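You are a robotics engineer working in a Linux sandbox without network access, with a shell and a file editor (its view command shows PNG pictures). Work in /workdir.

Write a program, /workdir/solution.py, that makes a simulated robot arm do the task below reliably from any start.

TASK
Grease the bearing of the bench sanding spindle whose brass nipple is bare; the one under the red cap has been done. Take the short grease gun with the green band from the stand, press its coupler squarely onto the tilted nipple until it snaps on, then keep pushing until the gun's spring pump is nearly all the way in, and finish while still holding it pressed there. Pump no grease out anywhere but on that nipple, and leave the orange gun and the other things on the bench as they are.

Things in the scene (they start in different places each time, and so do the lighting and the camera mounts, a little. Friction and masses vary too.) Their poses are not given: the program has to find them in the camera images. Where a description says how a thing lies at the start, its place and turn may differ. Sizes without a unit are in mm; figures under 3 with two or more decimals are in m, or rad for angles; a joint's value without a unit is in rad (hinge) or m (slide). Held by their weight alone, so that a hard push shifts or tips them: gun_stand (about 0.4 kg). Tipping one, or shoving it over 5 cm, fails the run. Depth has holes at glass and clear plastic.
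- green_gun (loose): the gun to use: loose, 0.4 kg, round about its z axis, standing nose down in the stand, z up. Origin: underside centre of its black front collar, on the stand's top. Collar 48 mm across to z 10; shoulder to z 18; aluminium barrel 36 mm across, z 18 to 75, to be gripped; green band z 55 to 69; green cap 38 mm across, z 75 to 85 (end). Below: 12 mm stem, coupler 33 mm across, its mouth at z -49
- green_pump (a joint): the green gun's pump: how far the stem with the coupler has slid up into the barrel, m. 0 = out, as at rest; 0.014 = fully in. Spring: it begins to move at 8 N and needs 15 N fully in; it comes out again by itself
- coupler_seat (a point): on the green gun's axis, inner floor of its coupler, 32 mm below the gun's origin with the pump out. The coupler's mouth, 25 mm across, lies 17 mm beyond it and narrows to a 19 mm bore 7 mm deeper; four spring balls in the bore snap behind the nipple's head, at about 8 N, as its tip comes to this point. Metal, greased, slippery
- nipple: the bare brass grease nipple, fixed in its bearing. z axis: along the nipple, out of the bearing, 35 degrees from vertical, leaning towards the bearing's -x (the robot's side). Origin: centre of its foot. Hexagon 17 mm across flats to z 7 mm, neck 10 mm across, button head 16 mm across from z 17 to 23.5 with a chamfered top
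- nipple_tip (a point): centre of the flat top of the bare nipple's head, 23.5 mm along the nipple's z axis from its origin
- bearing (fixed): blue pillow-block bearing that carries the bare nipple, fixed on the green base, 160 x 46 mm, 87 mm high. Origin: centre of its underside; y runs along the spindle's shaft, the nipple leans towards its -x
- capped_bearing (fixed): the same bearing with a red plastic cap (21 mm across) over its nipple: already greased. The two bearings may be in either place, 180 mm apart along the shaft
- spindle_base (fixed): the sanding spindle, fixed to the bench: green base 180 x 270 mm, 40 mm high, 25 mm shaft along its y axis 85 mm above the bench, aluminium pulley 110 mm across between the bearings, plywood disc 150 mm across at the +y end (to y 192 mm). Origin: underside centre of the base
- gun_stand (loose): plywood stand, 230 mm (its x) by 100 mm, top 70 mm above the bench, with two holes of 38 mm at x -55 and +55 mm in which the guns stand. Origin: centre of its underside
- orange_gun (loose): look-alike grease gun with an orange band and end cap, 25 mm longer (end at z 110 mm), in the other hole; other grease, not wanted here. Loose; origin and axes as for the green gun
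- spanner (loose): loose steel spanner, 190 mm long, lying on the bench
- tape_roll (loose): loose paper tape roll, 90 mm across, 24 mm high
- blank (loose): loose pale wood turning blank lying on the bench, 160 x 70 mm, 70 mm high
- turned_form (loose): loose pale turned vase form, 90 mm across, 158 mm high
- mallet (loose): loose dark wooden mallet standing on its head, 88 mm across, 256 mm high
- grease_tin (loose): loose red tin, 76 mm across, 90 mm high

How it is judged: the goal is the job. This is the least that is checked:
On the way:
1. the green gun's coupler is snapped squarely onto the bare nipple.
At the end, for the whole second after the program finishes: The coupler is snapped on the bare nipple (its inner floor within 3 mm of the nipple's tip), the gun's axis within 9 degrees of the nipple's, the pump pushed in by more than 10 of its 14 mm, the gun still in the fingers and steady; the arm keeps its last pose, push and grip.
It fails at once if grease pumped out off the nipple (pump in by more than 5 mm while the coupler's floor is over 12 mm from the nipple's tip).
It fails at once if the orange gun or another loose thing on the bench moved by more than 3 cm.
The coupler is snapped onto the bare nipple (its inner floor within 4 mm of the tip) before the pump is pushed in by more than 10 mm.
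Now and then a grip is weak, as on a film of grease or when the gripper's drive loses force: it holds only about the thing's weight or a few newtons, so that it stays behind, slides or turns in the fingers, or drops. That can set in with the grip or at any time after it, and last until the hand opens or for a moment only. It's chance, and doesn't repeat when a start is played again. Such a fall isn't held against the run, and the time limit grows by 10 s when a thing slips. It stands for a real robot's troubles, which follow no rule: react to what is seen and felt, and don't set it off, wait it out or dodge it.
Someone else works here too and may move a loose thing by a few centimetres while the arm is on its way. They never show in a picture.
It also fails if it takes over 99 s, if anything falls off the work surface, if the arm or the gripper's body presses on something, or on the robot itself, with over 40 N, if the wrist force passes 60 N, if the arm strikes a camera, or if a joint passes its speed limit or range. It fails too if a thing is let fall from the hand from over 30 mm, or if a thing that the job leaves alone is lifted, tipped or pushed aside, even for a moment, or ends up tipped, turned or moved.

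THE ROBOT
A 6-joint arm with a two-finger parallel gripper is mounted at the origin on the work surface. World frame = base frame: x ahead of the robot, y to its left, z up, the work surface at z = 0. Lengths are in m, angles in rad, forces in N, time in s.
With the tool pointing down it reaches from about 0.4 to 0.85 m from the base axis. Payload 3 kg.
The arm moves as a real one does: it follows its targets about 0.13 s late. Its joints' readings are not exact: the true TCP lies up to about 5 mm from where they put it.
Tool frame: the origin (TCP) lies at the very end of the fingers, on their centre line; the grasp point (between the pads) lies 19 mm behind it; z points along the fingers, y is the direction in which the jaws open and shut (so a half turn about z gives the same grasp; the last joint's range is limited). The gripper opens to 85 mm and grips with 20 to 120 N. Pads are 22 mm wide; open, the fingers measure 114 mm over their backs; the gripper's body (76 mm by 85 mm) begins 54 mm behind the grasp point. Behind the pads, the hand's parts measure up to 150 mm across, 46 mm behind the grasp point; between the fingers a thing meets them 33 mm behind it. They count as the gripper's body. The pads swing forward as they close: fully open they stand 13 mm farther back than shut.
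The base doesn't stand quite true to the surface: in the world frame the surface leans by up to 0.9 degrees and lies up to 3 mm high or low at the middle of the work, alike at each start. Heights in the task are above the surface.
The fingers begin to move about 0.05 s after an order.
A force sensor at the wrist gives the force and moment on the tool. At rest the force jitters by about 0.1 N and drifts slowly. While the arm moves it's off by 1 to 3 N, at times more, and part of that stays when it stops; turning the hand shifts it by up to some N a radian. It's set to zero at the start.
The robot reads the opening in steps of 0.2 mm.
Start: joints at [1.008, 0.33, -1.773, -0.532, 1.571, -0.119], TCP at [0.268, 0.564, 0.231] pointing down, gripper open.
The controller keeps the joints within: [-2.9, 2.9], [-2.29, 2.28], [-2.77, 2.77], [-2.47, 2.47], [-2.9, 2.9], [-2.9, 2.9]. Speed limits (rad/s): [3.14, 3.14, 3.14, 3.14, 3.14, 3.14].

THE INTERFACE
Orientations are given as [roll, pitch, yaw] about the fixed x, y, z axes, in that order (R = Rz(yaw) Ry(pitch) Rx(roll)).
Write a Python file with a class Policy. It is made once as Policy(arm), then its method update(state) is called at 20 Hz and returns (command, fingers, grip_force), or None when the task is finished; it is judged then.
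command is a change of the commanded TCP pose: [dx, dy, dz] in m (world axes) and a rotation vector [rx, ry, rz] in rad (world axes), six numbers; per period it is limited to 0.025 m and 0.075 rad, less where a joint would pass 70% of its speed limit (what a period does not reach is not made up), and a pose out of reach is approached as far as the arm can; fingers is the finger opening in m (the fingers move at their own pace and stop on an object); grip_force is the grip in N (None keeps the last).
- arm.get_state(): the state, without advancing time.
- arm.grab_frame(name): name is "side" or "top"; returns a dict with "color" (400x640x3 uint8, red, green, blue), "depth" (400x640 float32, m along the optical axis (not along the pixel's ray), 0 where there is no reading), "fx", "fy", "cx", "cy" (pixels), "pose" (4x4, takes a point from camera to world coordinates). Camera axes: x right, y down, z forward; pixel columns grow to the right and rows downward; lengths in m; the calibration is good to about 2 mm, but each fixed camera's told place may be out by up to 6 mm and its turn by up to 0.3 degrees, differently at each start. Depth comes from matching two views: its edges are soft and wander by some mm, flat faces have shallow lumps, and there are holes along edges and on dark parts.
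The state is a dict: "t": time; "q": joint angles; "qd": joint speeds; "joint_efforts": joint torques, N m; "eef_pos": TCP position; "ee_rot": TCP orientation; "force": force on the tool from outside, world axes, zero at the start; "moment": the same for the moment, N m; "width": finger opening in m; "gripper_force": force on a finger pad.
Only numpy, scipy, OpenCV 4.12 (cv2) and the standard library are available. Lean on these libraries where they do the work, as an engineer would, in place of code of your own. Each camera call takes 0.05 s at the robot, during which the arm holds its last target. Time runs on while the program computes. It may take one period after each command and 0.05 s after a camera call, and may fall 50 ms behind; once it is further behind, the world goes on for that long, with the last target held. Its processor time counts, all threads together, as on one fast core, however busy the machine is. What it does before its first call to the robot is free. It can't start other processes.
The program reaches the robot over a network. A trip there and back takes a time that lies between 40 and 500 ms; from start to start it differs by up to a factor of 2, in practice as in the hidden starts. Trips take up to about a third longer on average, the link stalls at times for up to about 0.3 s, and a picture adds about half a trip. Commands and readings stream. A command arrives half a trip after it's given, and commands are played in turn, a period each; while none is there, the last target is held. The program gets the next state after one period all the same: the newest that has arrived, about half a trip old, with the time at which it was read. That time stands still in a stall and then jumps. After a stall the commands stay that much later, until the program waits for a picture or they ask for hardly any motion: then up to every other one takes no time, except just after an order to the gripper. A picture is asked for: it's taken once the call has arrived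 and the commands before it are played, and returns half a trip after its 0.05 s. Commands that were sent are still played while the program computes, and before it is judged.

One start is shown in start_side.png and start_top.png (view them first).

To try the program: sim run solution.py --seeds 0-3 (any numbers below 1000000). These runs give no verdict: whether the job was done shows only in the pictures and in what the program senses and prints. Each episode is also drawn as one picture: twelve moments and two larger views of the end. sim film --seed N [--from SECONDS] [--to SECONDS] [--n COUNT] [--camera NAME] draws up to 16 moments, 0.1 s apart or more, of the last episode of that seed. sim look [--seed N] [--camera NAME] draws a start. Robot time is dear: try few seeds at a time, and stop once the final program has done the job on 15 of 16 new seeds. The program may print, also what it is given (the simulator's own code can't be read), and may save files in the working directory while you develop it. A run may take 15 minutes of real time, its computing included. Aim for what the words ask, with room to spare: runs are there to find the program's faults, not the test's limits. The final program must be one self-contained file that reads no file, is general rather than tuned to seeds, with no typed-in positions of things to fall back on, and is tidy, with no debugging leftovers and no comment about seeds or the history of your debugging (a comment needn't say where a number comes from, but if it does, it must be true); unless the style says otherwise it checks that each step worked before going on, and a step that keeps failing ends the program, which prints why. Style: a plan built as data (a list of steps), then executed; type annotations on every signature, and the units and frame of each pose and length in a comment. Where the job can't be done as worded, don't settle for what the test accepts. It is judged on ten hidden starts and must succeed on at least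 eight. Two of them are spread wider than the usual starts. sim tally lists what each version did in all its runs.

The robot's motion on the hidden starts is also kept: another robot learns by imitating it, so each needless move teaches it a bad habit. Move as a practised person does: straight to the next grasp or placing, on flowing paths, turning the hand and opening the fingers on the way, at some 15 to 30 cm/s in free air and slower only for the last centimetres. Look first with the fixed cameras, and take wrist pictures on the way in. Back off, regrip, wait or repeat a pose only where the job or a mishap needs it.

View /workdir/start_side.png

View /workdir/start_top.png

```bash
cd /workdir; ls -la; sim --help; sim run --help; sim look --help; sim film --help; nproc; python3 -V; python3 -c "import matplotlib; print(matplotlib.__version__)"
```

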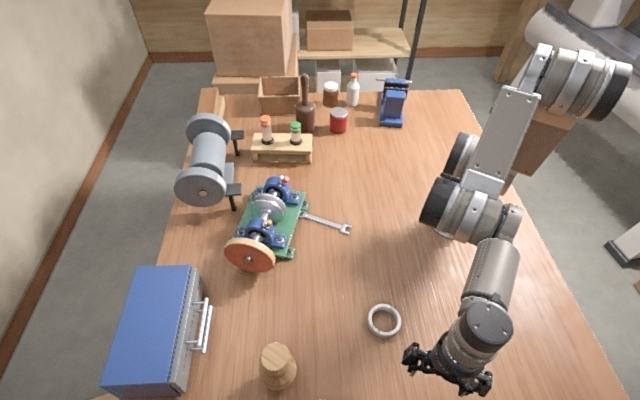

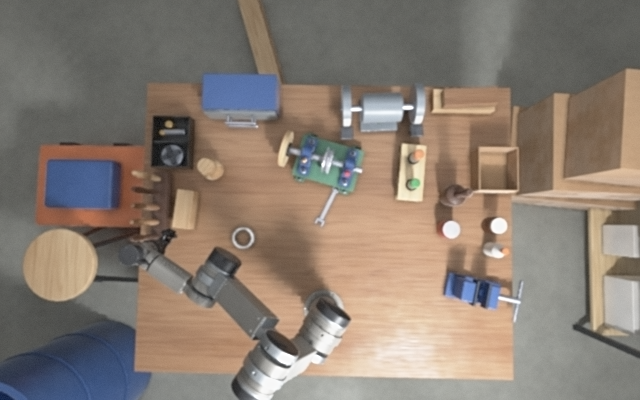

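```text
total 680
drwxr-xr-x  3 agent agent   4096 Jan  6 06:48 .
drwxr-xr-x 23 root  root    4096 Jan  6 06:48 ..
drwxr-xr-x  2 agent agent   4096 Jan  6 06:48 pics
-rw-r--r--  1 agent agent 348420 Jan  1  1970 start_side.png
-rw-r--r--  1 agent agent 329986 Jan  1  1970 start_top.png
usage: sim [-h] {run,look,film,tally} ...

positional arguments:
  {run,look,film,tally}

options:
  -h, --help            show this help message and exit
usage: sim run [-h] [--seeds SEEDS] [--film] program

positional arguments:
  program

options:
  -h, --help     show this help message and exit
  --seeds SEEDS
  --film
usage: sim look [-h] [--seed SEED] [--camera CAMERA]

options:
  -h, --help       show this help message and exit
  --seed SEED
  --camera CAMERA
usage: sim film [-h] [--seed SEED] [--from START] [--to STOP] [--n N]
                [--camera CAMERA]

options:
  -h, --help       show this help message and exit
  --seed SEED
  --from START
  --to STOP
  --n N
  --camera CAMERA
4
Python 3.13.15
Traceback (most recent call last):
  File "<string>", line 1, in <module>
    import matplotlib; print(matplotlib.__version__)
    ^^^^^^^^^^^^^^^^^
ModuleNotFoundError: No module named 'matplotlib'
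```

```bash
cd /workdir; mkdir -p data; cat > cap.py <<'E'
import numpy as np, pickle, time, os
class Policy:
    def __init__(s, arm):
        s.arm=arm
        st=arm.get_state(); print(st)
        fr=[]
        for n in ['side','top']*3:
            f=arm.grab_frame(n); fr.append((n,f)); print(n, arm.get_state()['t'])
        print({k:v for k,v in fr[0][1].items() if k not in('color','depth')})
        print({k:v for k,v in fr[1][1].items() if k not in('color','depth')})
        i=0
        while os.path.exists(f'data/c{i}.pkl'): i+=1
        pickle.dump(fr,open(f'data/c{i}.pkl','wb')); print(i)
    def update(s,st): return None
E
sim run cap.py --seeds 0-3; ls data pics; sim tally
```

```text
seed 0: ran (5.68 s, 0.13 s of it while the program computed)
  peaks (forces smoothed over 0.04 s; joint_speed as a share of its limit): {'wrist_N': 0.02, 'joint_speed': 0.0}
  printed:
    {'t': 0.0, 'q': array([ 1.00776251,  0.33037141, -1.77323509, -0.5316619 ,  1.57079692,
           -0.1190629 ]), 'qd': array([ 0.00141978, -0.00098999, -0.00330365, -0.00119645, -0.00264815,
           -0.00030135]), 'joint_efforts': array([ 5.30126101e-01, -4.94338647e+01,  2.30479557e+01, -5.66210166e+00,
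            1.09210693e-02,  8.19235599e-03]), 'eef_pos': array([0.26837919, 0.56419649, 0.23075801]), 'ee_rot': array([-3.14145567e+00,  1.14007344e-03,  1.12682549e+00]), 'force': array([0., 0., 0.]), 'moment': array([-2.87080981e-05, -4.03932112e-04,  2.44342735e-04]), 'gripper_force': 0.0, 'width': 0.08537700000000001}
    side 0.6083
    top 1.35
    side 2.0833
    top 2.7417
    side 3.5167
    top 4.1667
    {'fx': 366.25207653111386, 'fy': 366.25207653111386, 'cx': 317.2425354097648, 'cy': 199.697669473834, 'pose': array([[-0.99926565,  0.02644304, -0.02772947,  0.51627065],
           [ 0.03818114,  0.7479659 , -0.66263807,  0.73300646],
           [ 0.00321853, -0.6632102 , -0.74842626,  0.95788842],
           [ 0.        ,  0.        ,  0.        ,  1.        ]])}
    {'fx': 368.5675525409406, 'fy': 368.5675525409406, 'cx': 325.0722453927214, 'cy': 199.77594891245988, 'pose': array([[-0.00741136, -0.99665816,  0.08134849,  0.36576521],
           [-0.99993316,  0.00666458, -0.00944775, -0.00991942],
           [ 0.00887402, -0.08141307, -0.99664094,  1.55475861],
           [ 0.        ,  0.        ,  0.        ,  1.        ]])}
    1
seed 1: ran (5.14 s, 0.12 s of it while the program computed)
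  peaks (forces smoothed over 0.04 s; joint_speed as a share of its limit): {'wrist_N': 0.02, 'joint_speed': 0.0}
  printed:
    {'t': 0.0, 'q': array([ 1.0077918 ,  0.33039825, -1.77327594, -0.53169106,  1.57080519,
           -0.11898542]), 'qd': array([-6.73951987e-04,  4.85951086e-04, -2.85709348e-03, -6.23500179e-05,
            3.17806821e-03,  2.34046722e-03]), 'joint_efforts': array([ 5.34552925e-01, -4.94606336e+01,  2.30580593e+01, -5.65907005e+00,
            3.34791802e-02,  1.90368646e-02]), 'eef_pos': array([0.26835553, 0.56419657, 0.23072757]), 'ee_rot': array([-3.14144297e+00,  1.17736937e-03,  1.12677731e+00]), 'force': array([0., 0., 0.]), 'moment': array([0.0046818 , 0.00312102, 0.00176415]), 'gripper_force': 0.0, 'width': 0.08537700000000001}
    side 0.525
    top 1.1833
    side 1.8667
    top 2.475
    side 3.0167
    top 3.6667
    {'fx': 366.25207653111386, 'fy': 366.25207653111386, 'cx': 317.2425354097648, 'cy': 199.697669473834, 'pose': array([[-0.99684793,  0.07342849, -0.03004091,  0.51567663],
           [ 0.07502309,  0.74931803, -0.65794683,  0.74744528],
           [-0.02580184, -0.6581267 , -0.75246496,  0.97219092],
           [ 0.        ,  0.        ,  0.        ,  1.        ]])}
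    {'fx': 368.5675525409406, 'fy': 368.5675525409406, 'cx': 325.0722453927214, 'cy': 199.77594891245988, 'pose': array([[-2.01509824e-02, -9.95835755e-01,  8.89105612e-02,
             3.48025062e-01],
           [-9.99788196e-01,  1.96988694e-02, -5.95965033e-03,
             8.13244923e-04],
           [ 4.18339535e-03, -8.90118224e-02, -9.96021784e-01,
             1.57553924e+00],
           [ 0.00000000e+00,  0.00000000e+00,  0.00000000e+00,
             1.00000000e+00]])}
    0
seed 2: ran (5.53 s, 0.1 s of it while the program computed)
  peaks (forces smoothed over 0.04 s; joint_speed as a share of its limit): {'wrist_N': 0.02, 'joint_speed': 0.0}
  printed:
    {'t': 0.0, 'q': array([ 1.00783123,  0.33039926, -1.7732571 , -0.53166463,  1.57077332,
           -0.11896192]), 'qd': array([-0.00105152, -0.0014044 ,  0.00165375,  0.00115607,  0.001711  ,
           -0.00252764]), 'joint_efforts': array([ 5.30199436e-01, -4.94786280e+01,  2.30471580e+01, -5.66250862e+00,
            1.27733928e-02, -1.46780229e-02]), 'eef_pos': array([0.26834006, 0.56420434, 0.2307303 ]), 'ee_rot': array([-3.14147362e+00,  1.18968375e-03,  1.12679324e+00]), 'force': array([0., 0., 0.]), 'moment': array([-7.18709858e-05,  6.80163670e-04,  5.12906970e-04]), 'gripper_force': 0.0, 'width': 0.08537700000000001}
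    side 0.575
    top 1.25
    side 1.9333
    top 2.6583
    side 3.275
    top 4.0167
    {'fx': 366.25207653111386, 'fy': 366.25207653111386, 'cx': 317.2425354097648, 'cy': 199.697669473834, 'pose': array([[-0.9996275 ,  0.02569709, -0.00919313,  0.511707  ],
           [ 0.02539764,  0.75257221, -0.65801978,  0.75154276],
           [-0.00999069, -0.65800815, -0.75294453,  0.99387378],
           [ 0.        ,  0.        ,  0.        ,  1.        ]])}
    {'fx': 368.5675525409406, 'fy': 368.5675525409406, 'cx': 325.0722453927214, 'cy': 199.77594891245988, 'pose': array([[ 0.01433698, -0.99616283,  0.08633692,  0.35939505],
           [-0.99949871, -0.01671531, -0.02688742,  0.01780918],
           [ 0.0282274 , -0.08590815, -0.99590311,  1.58084629],
           [ 0.        ,  0.        ,  0.        ,  1.        ]])}
    2
seed 3: ran (6.2 s, 0.12 s of it while the program computed)
  peaks (forces smoothed over 0.04 s; joint_speed as a share of its limit): {'wrist_N': 0.02, 'joint_speed': 0.0}
  printed:
    {'t': 0.0, 'q': array([ 1.00780282,  0.33039399, -1.77328636, -0.53166796,  1.57084462,
           -0.11900086]), 'qd': array([-1.55013747e-03,  1.46499551e-03,  5.97266711e-05,  1.75876541e-03,
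           -7.21709992e-04, -1.81662845e-03]), 'joint_efforts': array([ 5.13113696e-01, -4.95088604e+01,  2.30425590e+01, -5.63960625e+00,
            2.24064851e-02, -2.90067931e-03]), 'eef_pos': array([0.2683369 , 0.56419661, 0.23071962]), 'ee_rot': array([-3.14140033e+00,  1.20172706e-03,  1.12680376e+00]), 'force': array([0., 0., 0.]), 'moment': array([-0.00368572,  0.00057729,  0.00280972]), 'gripper_force': 0.0, 'width': 0.08537700000000001}
    side 0.6917
    top 1.5833
    side 2.375
    top 3.0917
    side 3.8417
    top 4.6417
    {'fx': 366.25207653111386, 'fy': 366.25207653111386, 'cx': 317.2425354097648, 'cy': 199.697669473834, 'pose': array([[-0.99920968,  0.03273152, -0.02255358,  0.49581161],
           [ 0.03929664,  0.72802833, -0.68441984,  0.75686455],
           [-0.00598246, -0.68476521, -0.7287392 ,  0.95817244],
           [ 0.        ,  0.        ,  0.        ,  1.        ]])}
    {'fx': 368.5675525409406, 'fy': 368.5675525409406, 'cx': 325.0722453927214, 'cy': 199.77594891245988, 'pose': array([[ 2.34335649e-02, -9.97815017e-01,  6.17742663e-02,
             3.72413045e-01],
           [-9.99723719e-01, -2.35019433e-02, -3.80438055e-04,
             1.01894579e-03],
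           [ 1.83142211e-03, -6.17482842e-02, -9.98090074e-01,
             1.58203093e+00],
           [ 0.00000000e+00,  0.00000000e+00,  0.00000000e+00,
             1.00000000e+00]])}
    3
4 run
data:
c0.pkl
c1.pkl
c2.pkl
c3.pkl

pics:
version 1, cap.py: 4 runs, on seeds 0-3; peak wrist force 0 N, highest fall 0 mm, largest shift of a thing to be left alone 0 mm
The program as it stands hasn't run.
```

```bash
cd /workdir; cat > v.py <<'E'
import pickle,numpy as np,cv2
rows=[];rows2=[]
for i in range(4):
    fr=pickle.load(open(f'data/c{i}.pkl','rb'))
    rows.append(np.hstack([fr[0][1]['color'],fr[1][1]['color']]))
    for k in (0,1):
        a,b=fr[k][1],fr[k+2][1]
        m=(a['depth']>0)&(b['depth']>0)
        print(np.std(a['color'].astype(float)-b['color']),np.median(np.abs(a['depth']-b['depth'])[m]))
cv2.imwrite('pics/a.png',np.vstack(rows)[...,::-1])
fr=pickle.load(open(f'data/c1.pkl','rb'))
def H(f):
    v,u=np.mgrid[:400,:640];d=f['depth']
    p=np.stack([(u-f['cx'])/f['fx']*d,(v-f['cy'])/f['fy']*d,d],-1)@f['pose'][:3,:3].T+f['pose'][:3,3]
    h=cv2.applyColorMap(np.clip((p[...,2]+.02)/.2*255,0,255).astype('u1'),cv2.COLORMAP_TURBO);h[d==0]=0
    return h
o=[]
for f,(x,y) in zip((fr[0][1],fr[1][1]),((190,95),(260,85))):
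    o.append(np.hstack([cv2.resize(im[y:y+180,x:x+180],None,fx=5,fy=5,interpolation=cv2.INTER_NEAREST) for im in (f['color'][...,::-1],H(f))]))
cv2.imwrite('pics/b.png',np.vstack(o))
E
python3 v.py
```

View /workdir/pics/a.png

View /workdir/pics/b.png

```text
1.999966537174877 0.0033522844
2.168255885288012 0.005040288
2.093085555094139 0.0033413172
2.1733048799910604 0.0048992634
2.1003819096137346 0.0036890507
2.370966611018834 0.0050008297
2.277865125152592 0.0033986568
2.220463504986026 0.0050066113
```

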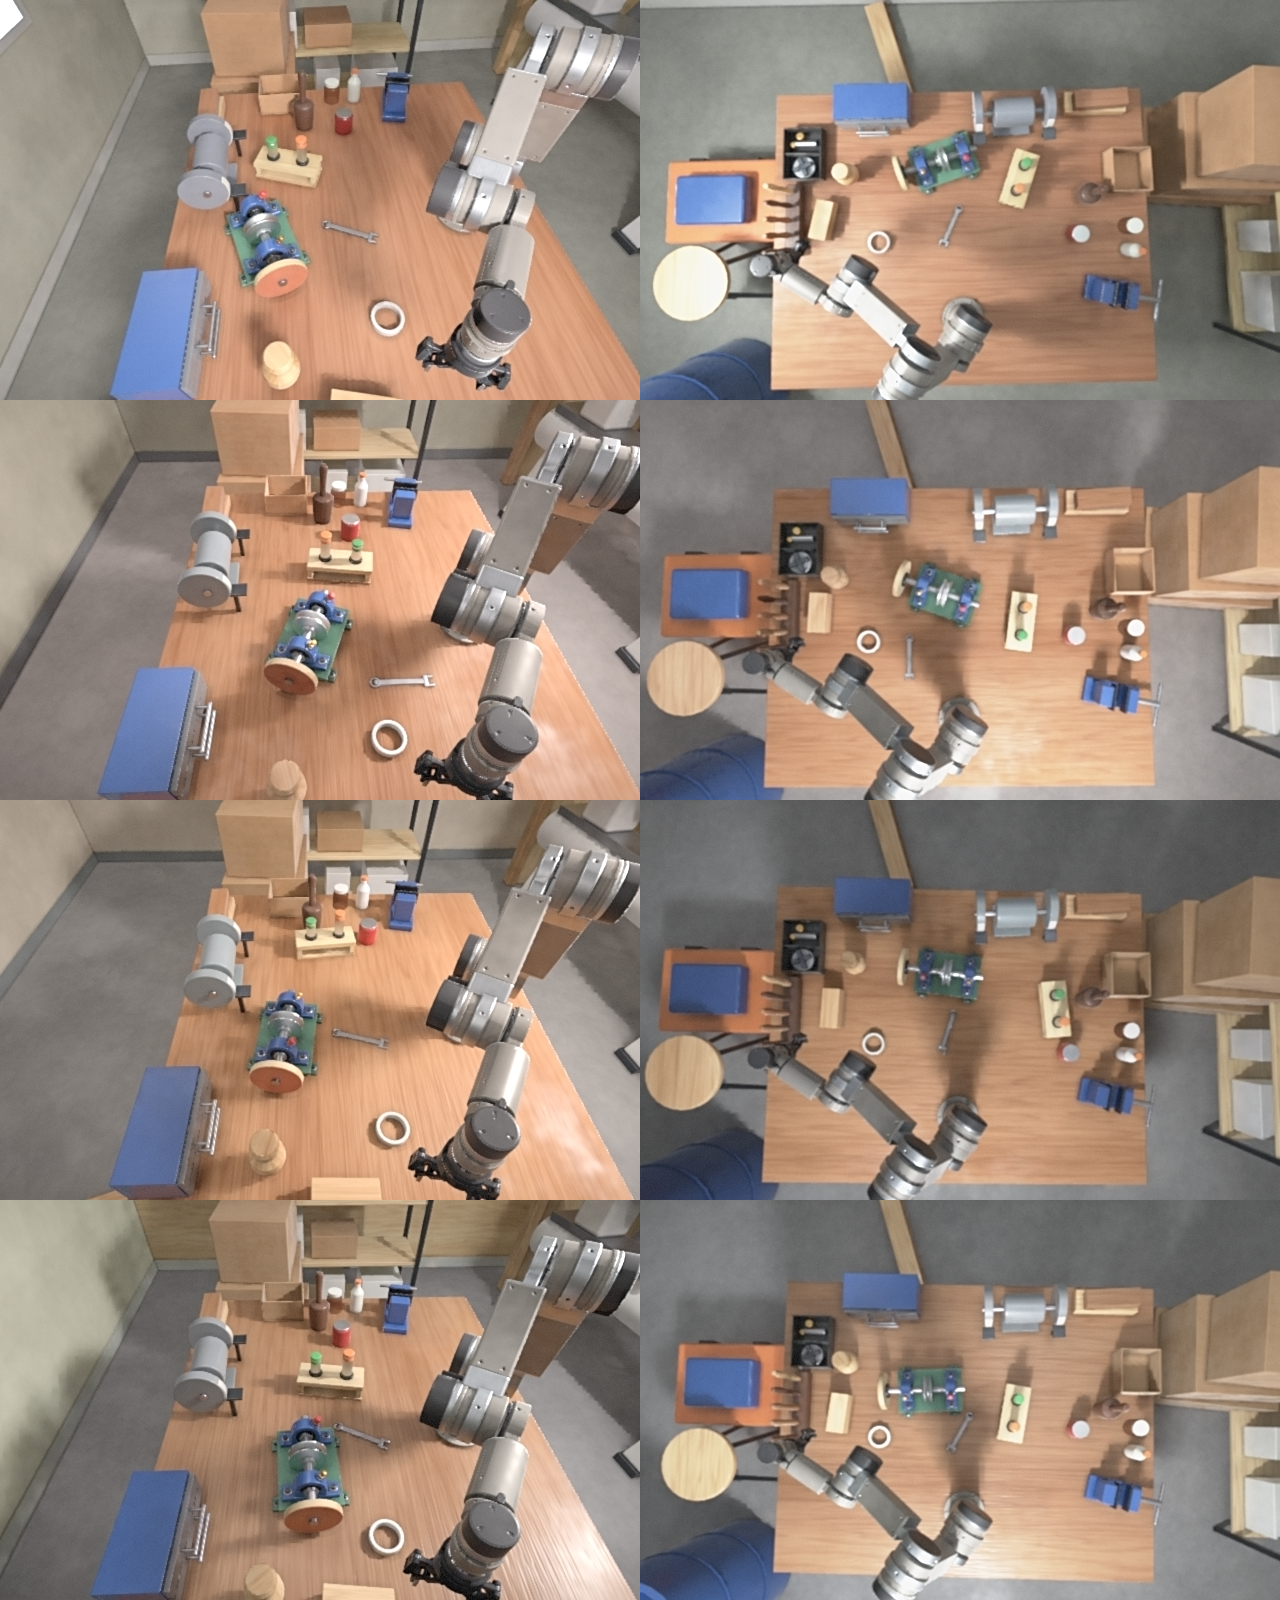

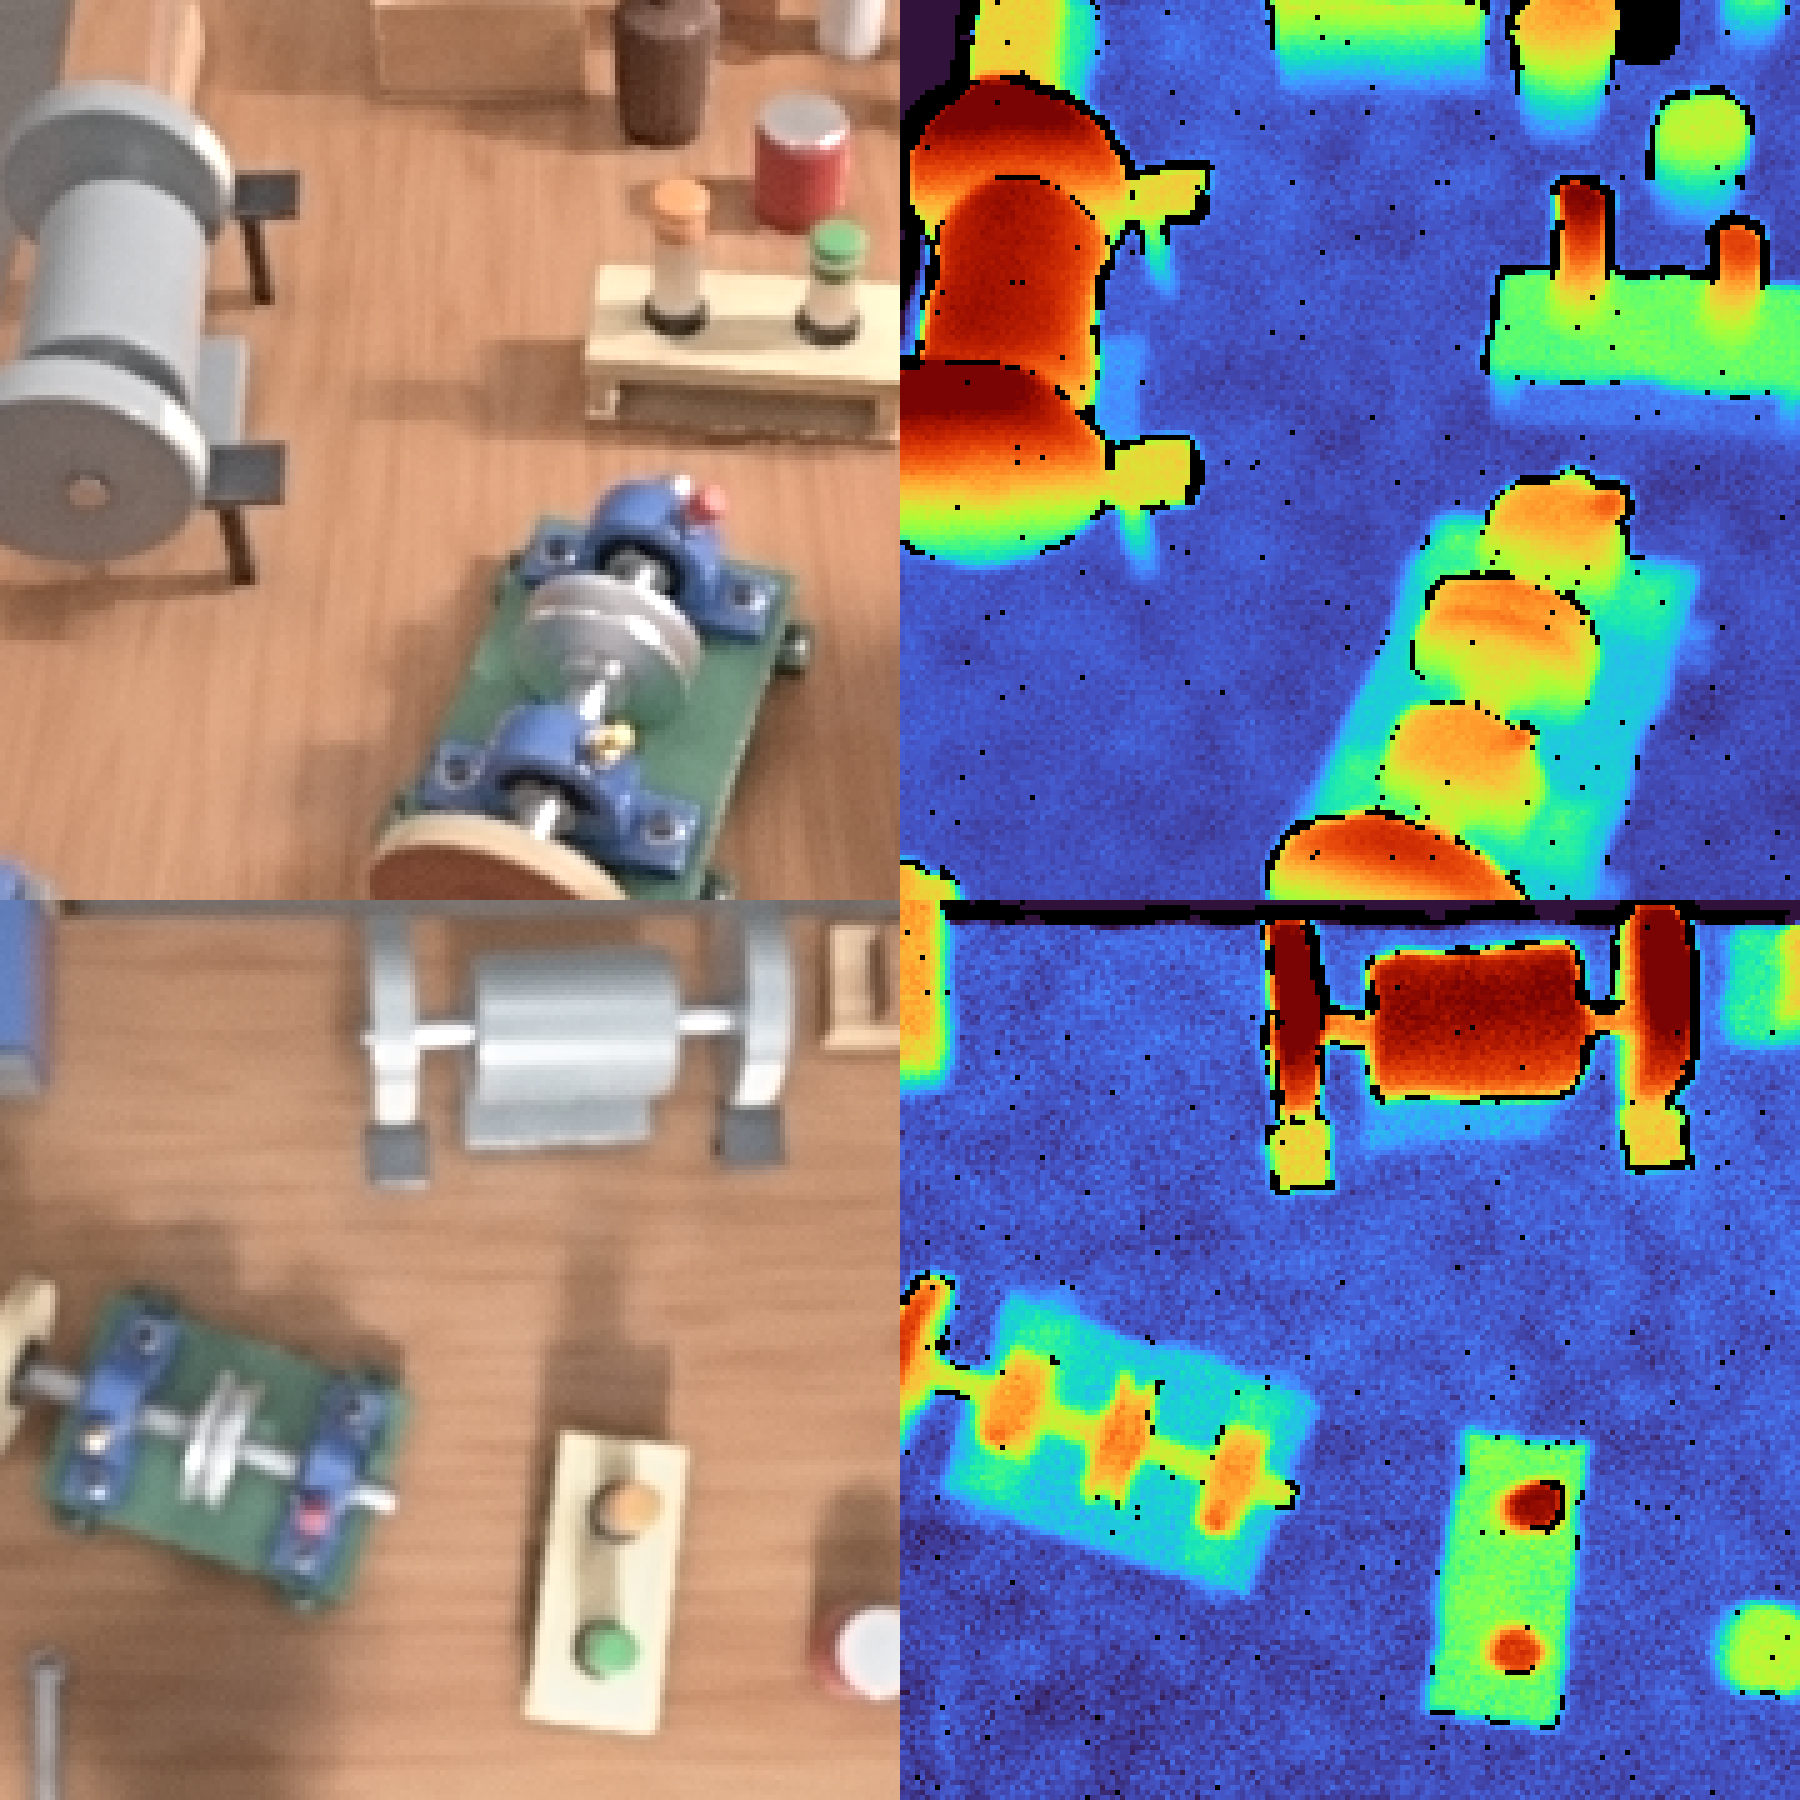

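```bash
cd /workdir; cat > v2.py <<'E'
import pickle,numpy as np,cv2
np.set_printoptions(precision=4,suppress=True,linewidth=150)
def cloud(f):
    v,u=np.mgrid[:400,:640];d=f['depth']
    return np.stack([(u-f['cx'])/f['fx']*d,(v-f['cy'])/f['fy']*d,d],-1)@f['pose'][:3,:3].T+f['pose'][:3,3]
for i in range(4):
    fr=pickle.load(open(f'data/c{i}.pkl','rb'))
    for n,f in fr[:4]:
        P=cloud(f);ok=f['depth']>0
        m=ok&(abs(P[...,2])<.02)&(P[...,0]>.25)&(P[...,0]<.75)&(abs(P[...,1])<.5)
        p=P[m];A=np.c_[p[:,0]-.55,p[:,1]+.1,np.ones(len(p))];k=np.ones(len(p),bool)
        for _ in range(4):
            c=np.linalg.lstsq(A[k],p[k,2],rcond=None)[0];r=p[:,2]-A@c;k=abs(r)<2.5*r[k].std()
        hsv=cv2.cvtColor(f['color'],cv2.COLOR_RGB2HSV).astype(int)
        g=ok&(hsv[...,0]>45)&(hsv[...,0]<85)&(hsv[...,1]>70)&(P[...,2]>.14)&(P[...,2]<.17)&(P[...,0]>.3)&(P[...,0]<.85)&(P[...,1]<-.1)
        print(i,n,c,r[k].std().round(4),g.sum(),P[g].mean(0))
# ortho views in spindle frame
E
python3 v2.py; sim look --seed 5 --camera foo; sim film --seed 0 --n 2; ls pics
```

```text
0 side [ 0.0097 -0.0091 -0.0034] 0.0022 34 [ 0.6246 -0.266   0.1498]
0 top [ 0.0064 -0.0024 -0.0012] 0.0042 43 [ 0.6211 -0.2557  0.1508]
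0 side [ 0.0093 -0.0097 -0.0032] 0.0022 31 [ 0.6217 -0.2659  0.1501]
0 top [ 0.0085 -0.0021 -0.0012] 0.0041 45 [ 0.6197 -0.2551  0.1525]
1 side [ 0.0053 -0.0052 -0.0029] 0.0023 32 [ 0.3391 -0.2371  0.1472]
1 top [ 0.0097 -0.0065 -0.0011] 0.004 30 [ 0.346  -0.2403  0.1511]
1 side [ 0.0054 -0.0052 -0.003 ] 0.0022 31 [ 0.3395 -0.2369  0.1475]
1 top [ 0.0094 -0.0059 -0.0011] 0.0041 28 [ 0.3461 -0.2398  0.1509]
2 side [ 0.0154 -0.0061  0.0006] 0.0023 24 [ 0.5177 -0.3761  0.1528]
2 top [ 0.015  -0.0066  0.0018] 0.0041 31 [ 0.5127 -0.3896  0.1594]
2 side [ 0.0154 -0.0058  0.0005] 0.0024 22 [ 0.518  -0.3767  0.1517]
2 top [ 0.0153 -0.0061  0.0016] 0.0041 30 [ 0.5128 -0.3893  0.1591]
3 side [ 0.0104 -0.014   0.0079] 0.0023 55 [ 0.47   -0.1932  0.1553]
3 top [ 0.0093 -0.0104  0.0084] 0.004 29 [ 0.4693 -0.2062  0.161 ]
3 side [ 0.0111 -0.014   0.0079] 0.0023 54 [ 0.4692 -0.1943  0.155 ]
3 top [ 0.0103 -0.0106  0.0085] 0.004 29 [ 0.4693 -0.2063  0.1604]
picture: /workdir/pics/part_0_0.png
a.png
b.png
part_0_0.png
refused: cameras: side, top
```

```bash
cd /workdir; cat > v3.py <<'E'
import pickle,numpy as np,cv2,time
from scipy.optimize import least_squares
from scipy.spatial.transform import Rotation as Ro
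np.set_printoptions(precision=4,suppress=True,linewidth=150)
def cloud(f):
    v,u=np.mgrid[:400,:640];d=f['depth']
    return np.stack([(u-f['cx'])/f['fx']*d,(v-f['cy'])/f['fy']*d,d],-1)@f['pose'][:3,:3].T+f['pose'][:3,3]
def plane(f,P):
    ok=f['depth']>0
    m=ok&(abs(P[...,2])<.025)&(P[...,0]>.25)&(P[...,0]<.75)&(abs(P[...,1])<.5)
    p=P[m];A=np.c_[p[:,0],p[:,1],np.ones(len(p))];k=np.ones(len(p),bool)
    for _ in range(4):
        c=np.linalg.lstsq(A[k],p[k,2],rcond=None)[0];r=p[:,2]-A@c;k=abs(r)<2.5*r[k].std()
    return c
if __name__=='__main__':
  out=[]
  for i in range(4):
    fr=pickle.load(open(f'data/c{i}.pkl','rb'));row=[]
    for n,f in fr[:2]:
        P=cloud(f);c=plane(f,P);ok=f['depth']>0
        h=P[...,2]-P[...,0]*c[0]-P[...,1]*c[1]-c[2]
        hsv=cv2.cvtColor(f['color'],cv2.COLOR_RGB2HSV).astype(int)
        g=ok&(hsv[...,0]>45)&(hsv[...,0]<90)&(hsv[...,1]>50)&(abs(h-.04)<.01)&(P[...,0]>.3)&(P[...,0]<.85)&(abs(P[...,1])<.4)
        (cx,cy),(w,l),a=cv2.minAreaRect(P[g][:,:2].astype('f4'))
        if w>l:a+=90;w,l=l,w
        a=(a+90)%180-90
        print(i,n,cx,cy,w,l,a)
        R=Ro.from_euler('z',a,degrees=True).as_matrix()
        L=(np.dstack([P[...,:2],h])[ok]-[cx,cy,0])@R;col=f['color'][ok][:,::-1]
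        m=(abs(L[:,0])<.11)&(abs(L[:,1]-.02)<.2)
        im=np.full((400,480,3),128,'u1')
        mm=m&(abs(abs(L[:,1])-.09)<.018)
        for p,cc in zip(L[mm],col[mm]): cv2.circle(im,(int(240+p[0]*2000),int(380-p[2]*2000)),2,cc.tolist(),-1)
        cv2.circle(im,(240,380-170),84,(0,0,0),1)
        cv2.line(im,(240,210),(int(240-130*.5736),int(210-130*.819)),(0,0,0),1)
        row.append(im)
        im=np.full((400,480,3),128,'u1');mm=m&(abs(L[:,0])<.05)
        for p,cc in zip(L[mm],col[mm]): cv2.circle(im,(int(200+p[1]*1200),int(380-p[2]*2000)),2,cc.tolist(),-1)
        row.append(im)
    out.append(np.hstack(row))
  cv2.imwrite('pics/a.png',np.vstack(out))
E
python3 v3.py
```

View /workdir/pics/a.png

```text
0 side 0.6503725647926331 0.09499520063400269 0.1743161827325821 0.20971015095710754 17.489187240600586
0 top 0.6477989554405212 0.07966597378253937 0.17142215371131897 0.2475411295890808 18.187305450439453
1 side 0.5143343806266785 0.08669453859329224 0.16046731173992157 0.1955520063638687 -19.73070526123047
1 top 0.5035828351974487 0.033570267260074615 0.15891613066196442 0.1889922022819519 -19.90387725830078
2 side 0.6050471067428589 0.085715651512146 0.16326448321342468 0.1944485455751419 -6.563179016113281
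2 top 0.601168155670166 0.05156993865966797 0.1586606800556183 0.24324992299079895 -6.263465881347656
3 side 0.5046212077140808 0.1828182488679886 0.17019443213939667 0.20006339251995087 3.4797072410583496
3 top 0.5055564045906067 0.14816303551197052 0.16032883524894714 0.2429618537425995 1.410354495048523
```

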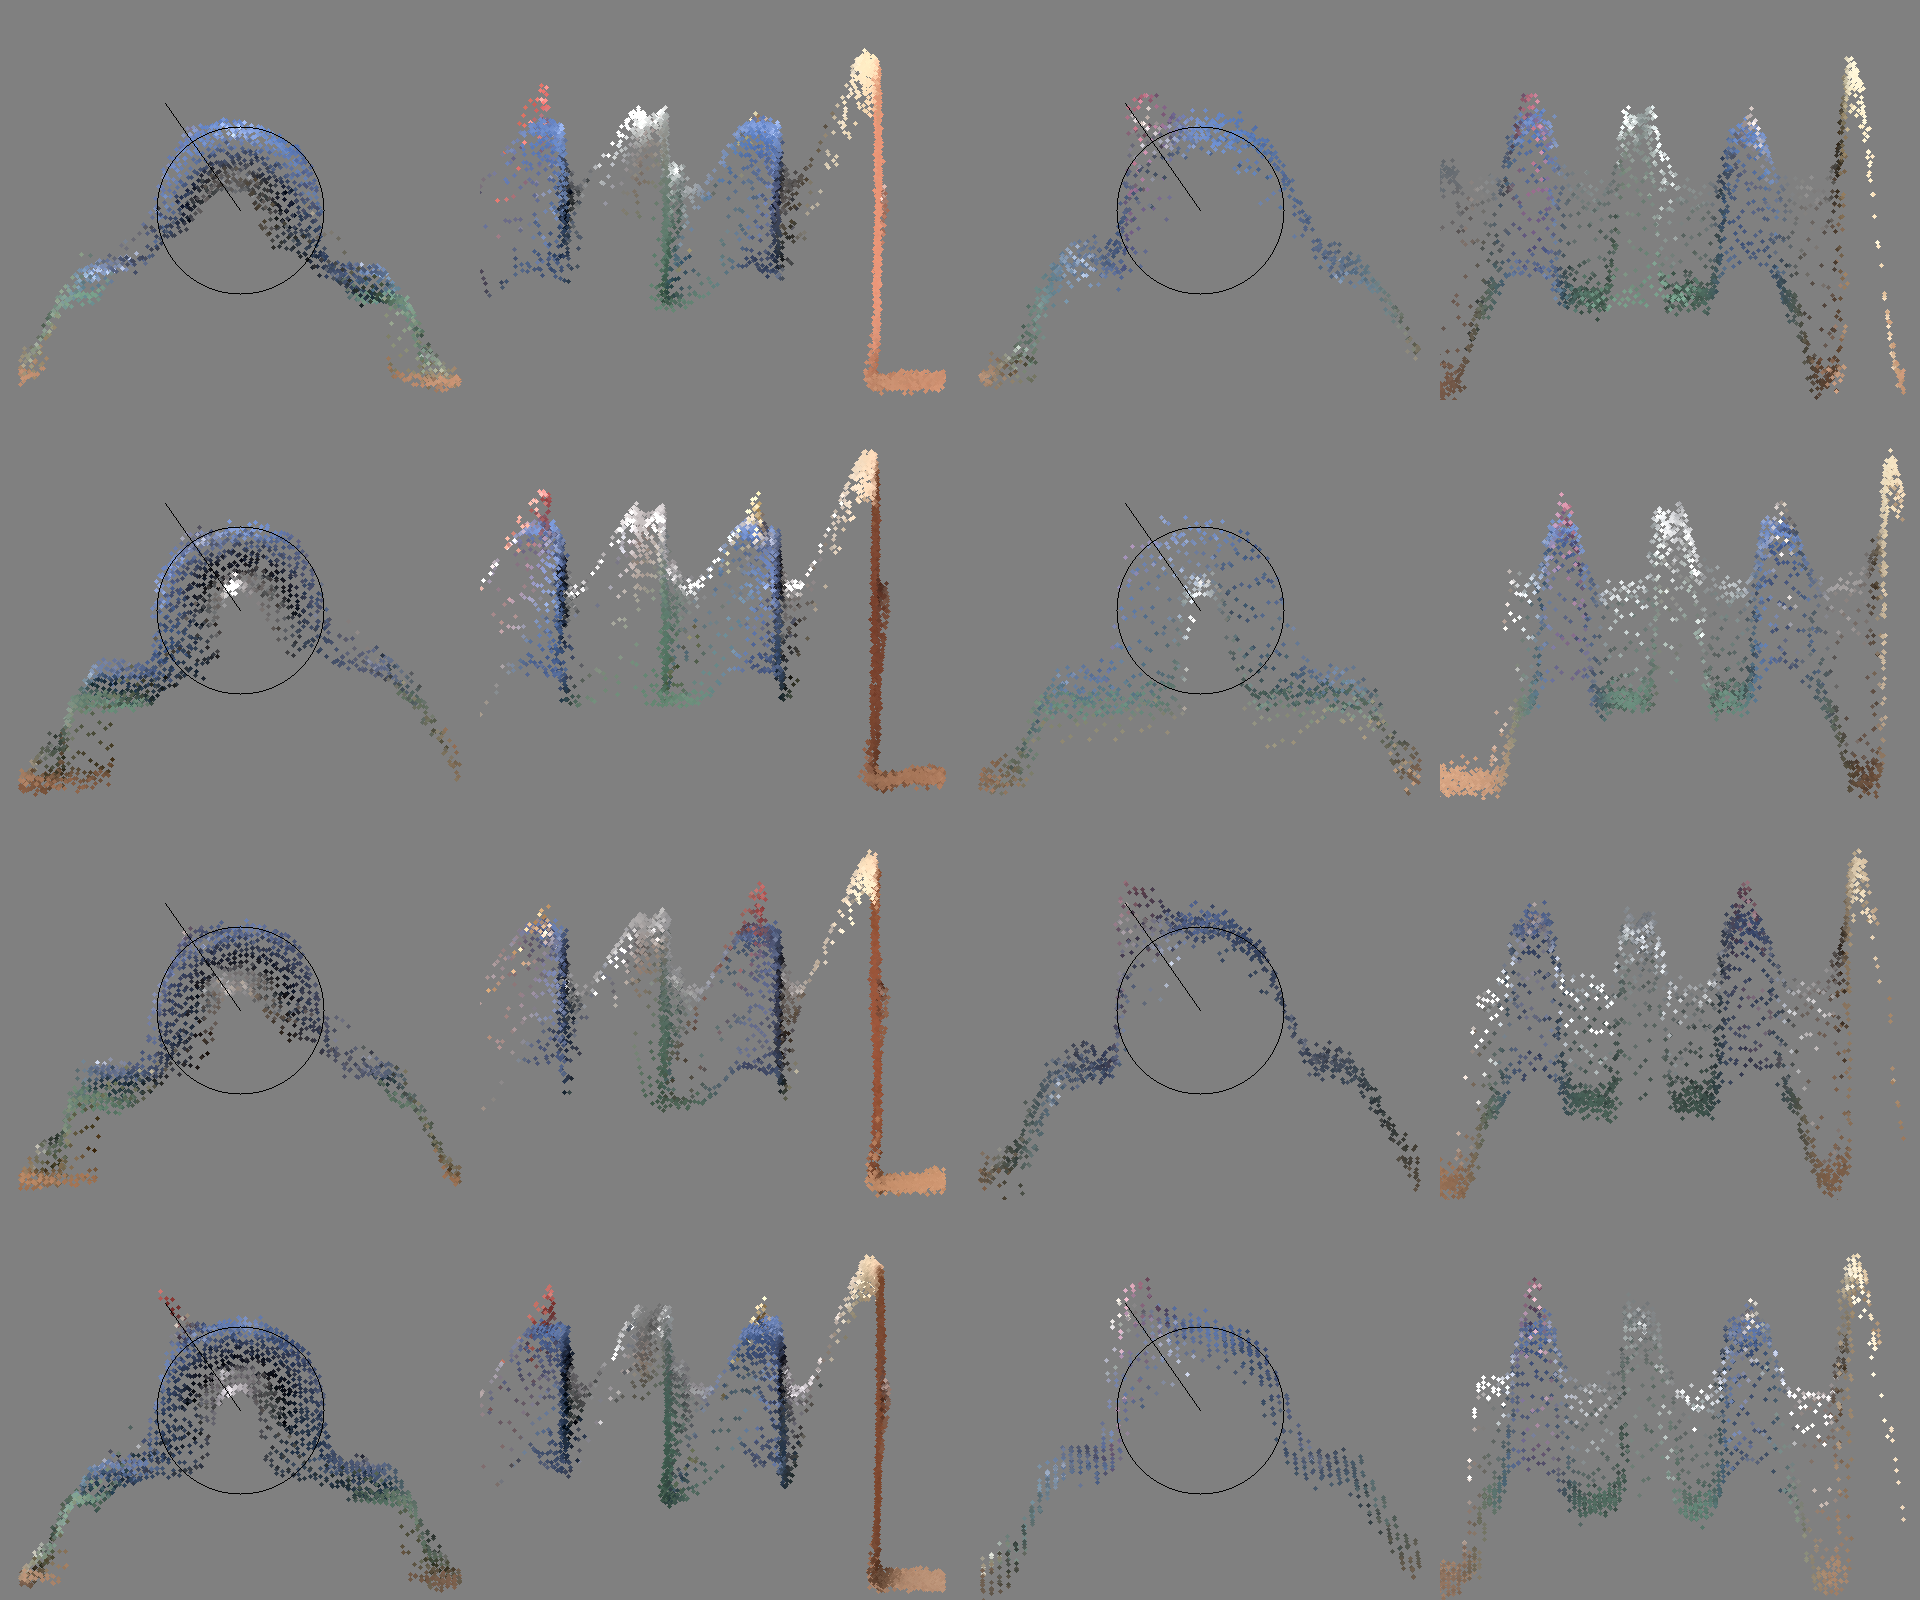

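```bash
cd /workdir; cat > ex1.py <<'E'
import numpy as np, pickle, os, cv2
from scipy.spatial.transform import Rotation as Ro
np.set_printoptions(precision=4,suppress=True,linewidth=150)
def cloud(f):
    v,u=np.mgrid[:400,:640];d=f['depth']
    r=np.stack([(u-f['cx'])/f['fx'],(v-f['cy'])/f['fy'],np.ones_like(d)],-1)@f['pose'][:3,:3].T
    return r*d[...,None]+f['pose'][:3,3],r
def plane(f,P):
    ok=f['depth']>0
    m=ok&(abs(P[...,2])<.025)&(P[...,0]>.25)&(P[...,0]<.75)&(abs(P[...,1])<.5)
    p=P[m][::5];A=np.c_[p[:,0],p[:,1],np.ones(len(p))];k=np.ones(len(p),bool)
    for _ in range(4):
        c=np.linalg.lstsq(A[k],p[k,2],rcond=None)[0];r=p[:,2]-A@c;k=abs(r)<2.5*r[k].std()
    return c
def rough(f,hg):
    P,r=cloud(f);c=plane(f,P);ok=f['depth']>0;o=f['pose'][:3,3];n=np.array([-c[0],-c[1],1])
    h=P@n-c[2]
    hsv=cv2.cvtColor(f['color'],cv2.COLOR_RGB2HSV).astype(int)
    def hit(m,z):
        d=r[m].mean(0);return o+d*(z+c[2]-o@n)/(d@n)
    def big(m):
        k,l,s,_=cv2.connectedComponentsWithStats(m.astype('u1'));return l==1+np.argmax(s[1:,4])
    area=(P[...,0]>.2)&(P[...,0]<.85)&(abs(P[...,1])<.55)
    gr=(hsv[...,0]>45)&(hsv[...,0]<90)&(hsv[...,1]>50)
    gm=cv2.dilate(big(gr&ok&area&(h>.12)&(h<.18)&(hsv[...,0]<80)).astype('u1'),np.ones((7,7)))>0
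    gun=hit(gm&gr,hg)
    g=ok&gr&(abs(h-.04)<.01)&area&(np.linalg.norm(P[...,:2]-gun[:2],axis=-1)>.08)
    (cx,cy),(w,l),a=cv2.minAreaRect(P[g][:,:2].astype('f4'))
    if w>l:a+=90
    a=np.radians((a+90)%180-90)
    red=((hsv[...,0]<5)|(hsv[...,0]>165))&(hsv[...,1]>80)
    cap=hit(big(red&(h>.08)&(np.hypot(P[...,0]-cx,P[...,1]-cy)<.16)),.133)
    ey=np.array([-np.sin(a),np.cos(a),0]);s=-np.sign((cap-[cx,cy,0])@ey)
    st=ok&(abs(h-.07)<.008)&(np.linalg.norm(P[...,:2]-gun[:2],axis=-1)<.19)
    _,(w,l),b=cv2.minAreaRect(P[big(st)][:,:2].astype('f4'))
    if w<l:b+=90
    return gun,cap+s*.18*ey,a,np.radians((b+90)%180-90)
class Policy:
    def __init__(s,arm):
        s.arm=arm;s.st=arm.get_state();s.p=s.st['eef_pos'].copy();s.R=Ro.from_euler('xyz',s.st['ee_rot']);s.w=.085;s.g=60.
        s.log=[];s.fr={};s.tag='';s.gen=s.run()
    def pics(s,k):
        s.fr[k]=[s.arm.grab_frame(n) for n in('side','top')]+[s.arm.get_state()]
    def move(s,p,R,T,tag):
        s.tag=tag;p0,R0=s.p.copy(),s.R;rv=(R*R0.inv()).as_rotvec();n=int(T*20)
        for i in range(1,n+1):
            u=i/n;u=u*u*(3-2*u);yield p0+(p-p0)*u,Ro.from_rotvec(rv*u)*R0
    def hold(s,n,tag):
        s.tag=tag
        for i in range(n): yield s.p,s.R
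    def run(s):
        s.pics('start');A=rough(s.fr['start'][0],.146);B=rough(s.fr['start'][1],.152);print(A,B)
        gun=(A[0]+B[0])/2;gun[2]+=.006;nip=(A[1]+B[1])/2;a=(A[2]+B[2])/2
        R=Ro.from_euler('xyz',[np.pi,0,B[3]])
        yield from s.move(np.array([.42,.2,.3]),Ro.from_euler('xyz',[np.pi,0,.5]),2,'go')
        yield from s.move(gun+[0,0,.06],R,2.5,'go');yield from s.move(gun+[0,0,.02],R,.5,'go')
        yield from s.hold(6,'h');s.pics('pre')
        yield from s.move(gun+[0,0,-.052],R,1,'down')
        yield from s.hold(6,'h');s.pics('at')
        for w in np.arange(.07,.03,-.001):
            s.w=w;yield from s.hold(1,'close')
        s.w=0;yield from s.hold(15,'closed');s.pics('closed')
        yield from s.move(s.p+[0,0,.06],R,3,'lift')
        yield from s.hold(6,'h');s.pics('lifted')
        yield from s.move(s.p+[0,0,.1],R,1,'lift2')
        R2=Ro.from_euler('z',a)*Ro.from_euler('y',-35,degrees=True)*Ro.from_euler('x',np.pi);ax=-R2.as_matrix()[:,2]
        yield from s.move(nip+ax*(.082+.08),R2,2,'carry')
        yield from s.move(nip+ax*(.082+.035),R2,1,'carry')
        yield from s.hold(15,'h');s.pics('hover')
        i=0
        while os.path.exists(f'data/e{i}.pkl'): i+=1
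        pickle.dump((s.fr,s.log),open(f'data/e{i}.pkl','wb'));print('saved',i)
    def update(s,st):
        s.st=st
        try:p,R=next(s.gen)
        except StopIteration:return None
        cmd=np.r_[p-s.p,(R*s.R.inv()).as_rotvec()];s.p,s.R=p,R
        s.log.append((s.tag,p,R.as_rotvec(),s.w,st))
        return cmd,s.w,s.g
E
python3 -c "
from ex1 import *
for i in range(4):
    fr=pickle.load(open(f'data/c{i}.pkl','rb'));print(rough(fr[0][1],.146),rough(fr[1][1],.152),sep='\n')
" && sim run ex1.py --seeds 0-0
```

```text
(array([ 0.6238, -0.2611,  0.1449]), array([0.5981, 0.1435, 0.1301]), np.float64(0.3052439008462619), np.float64(-0.365891835324041))
(array([ 0.6176, -0.2498,  0.1515]), array([0.5912, 0.1546, 0.1322]), np.float64(0.31742836217607884), np.float64(-0.35868518825623213))
(array([ 0.3387, -0.243 ,  0.1428]), array([0.507 , 0.1559, 0.1291]), np.float64(-0.34436577054903955), np.float64(-0.15286065288058612))
(array([ 0.347 , -0.2384,  0.1497]), array([0.5153, 0.1579, 0.1303]), np.float64(-0.3473881920701705), np.float64(-0.12977557360345227))
Traceback (most recent call last):
  File "<string>", line 4, in <module>
    fr=pickle.load(open(f'data/c{i}.pkl','rb'));print(rough(fr[0][1],.146),rough(fr[1][1],.152),sep='\n')
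                                                                           ~~~~~^^^^^^^^^^^^^^^
  File "/workdir/ex1.py", line 32, in rough
    cap=hit(big(red&(h>.08)&(np.hypot(P[...,0]-cx,P[...,1]-cy)<.16)),.133)
            ~~~^^^^^^^^^^^^^^^^^^^^^^^^^^^^^^^^^^^^^^^^^^^^^^^^^^^^^
  File "/workdir/ex1.py", line 22, in big
    k,l,s,_=cv2.connectedComponentsWithStats(m.astype('u1'));return l==1+np.argmax(s[1:,4])
                                                                         ~~~~~~~~~^^^^^^^^^
ValueError: attempt to get argmax of an empty sequence
```

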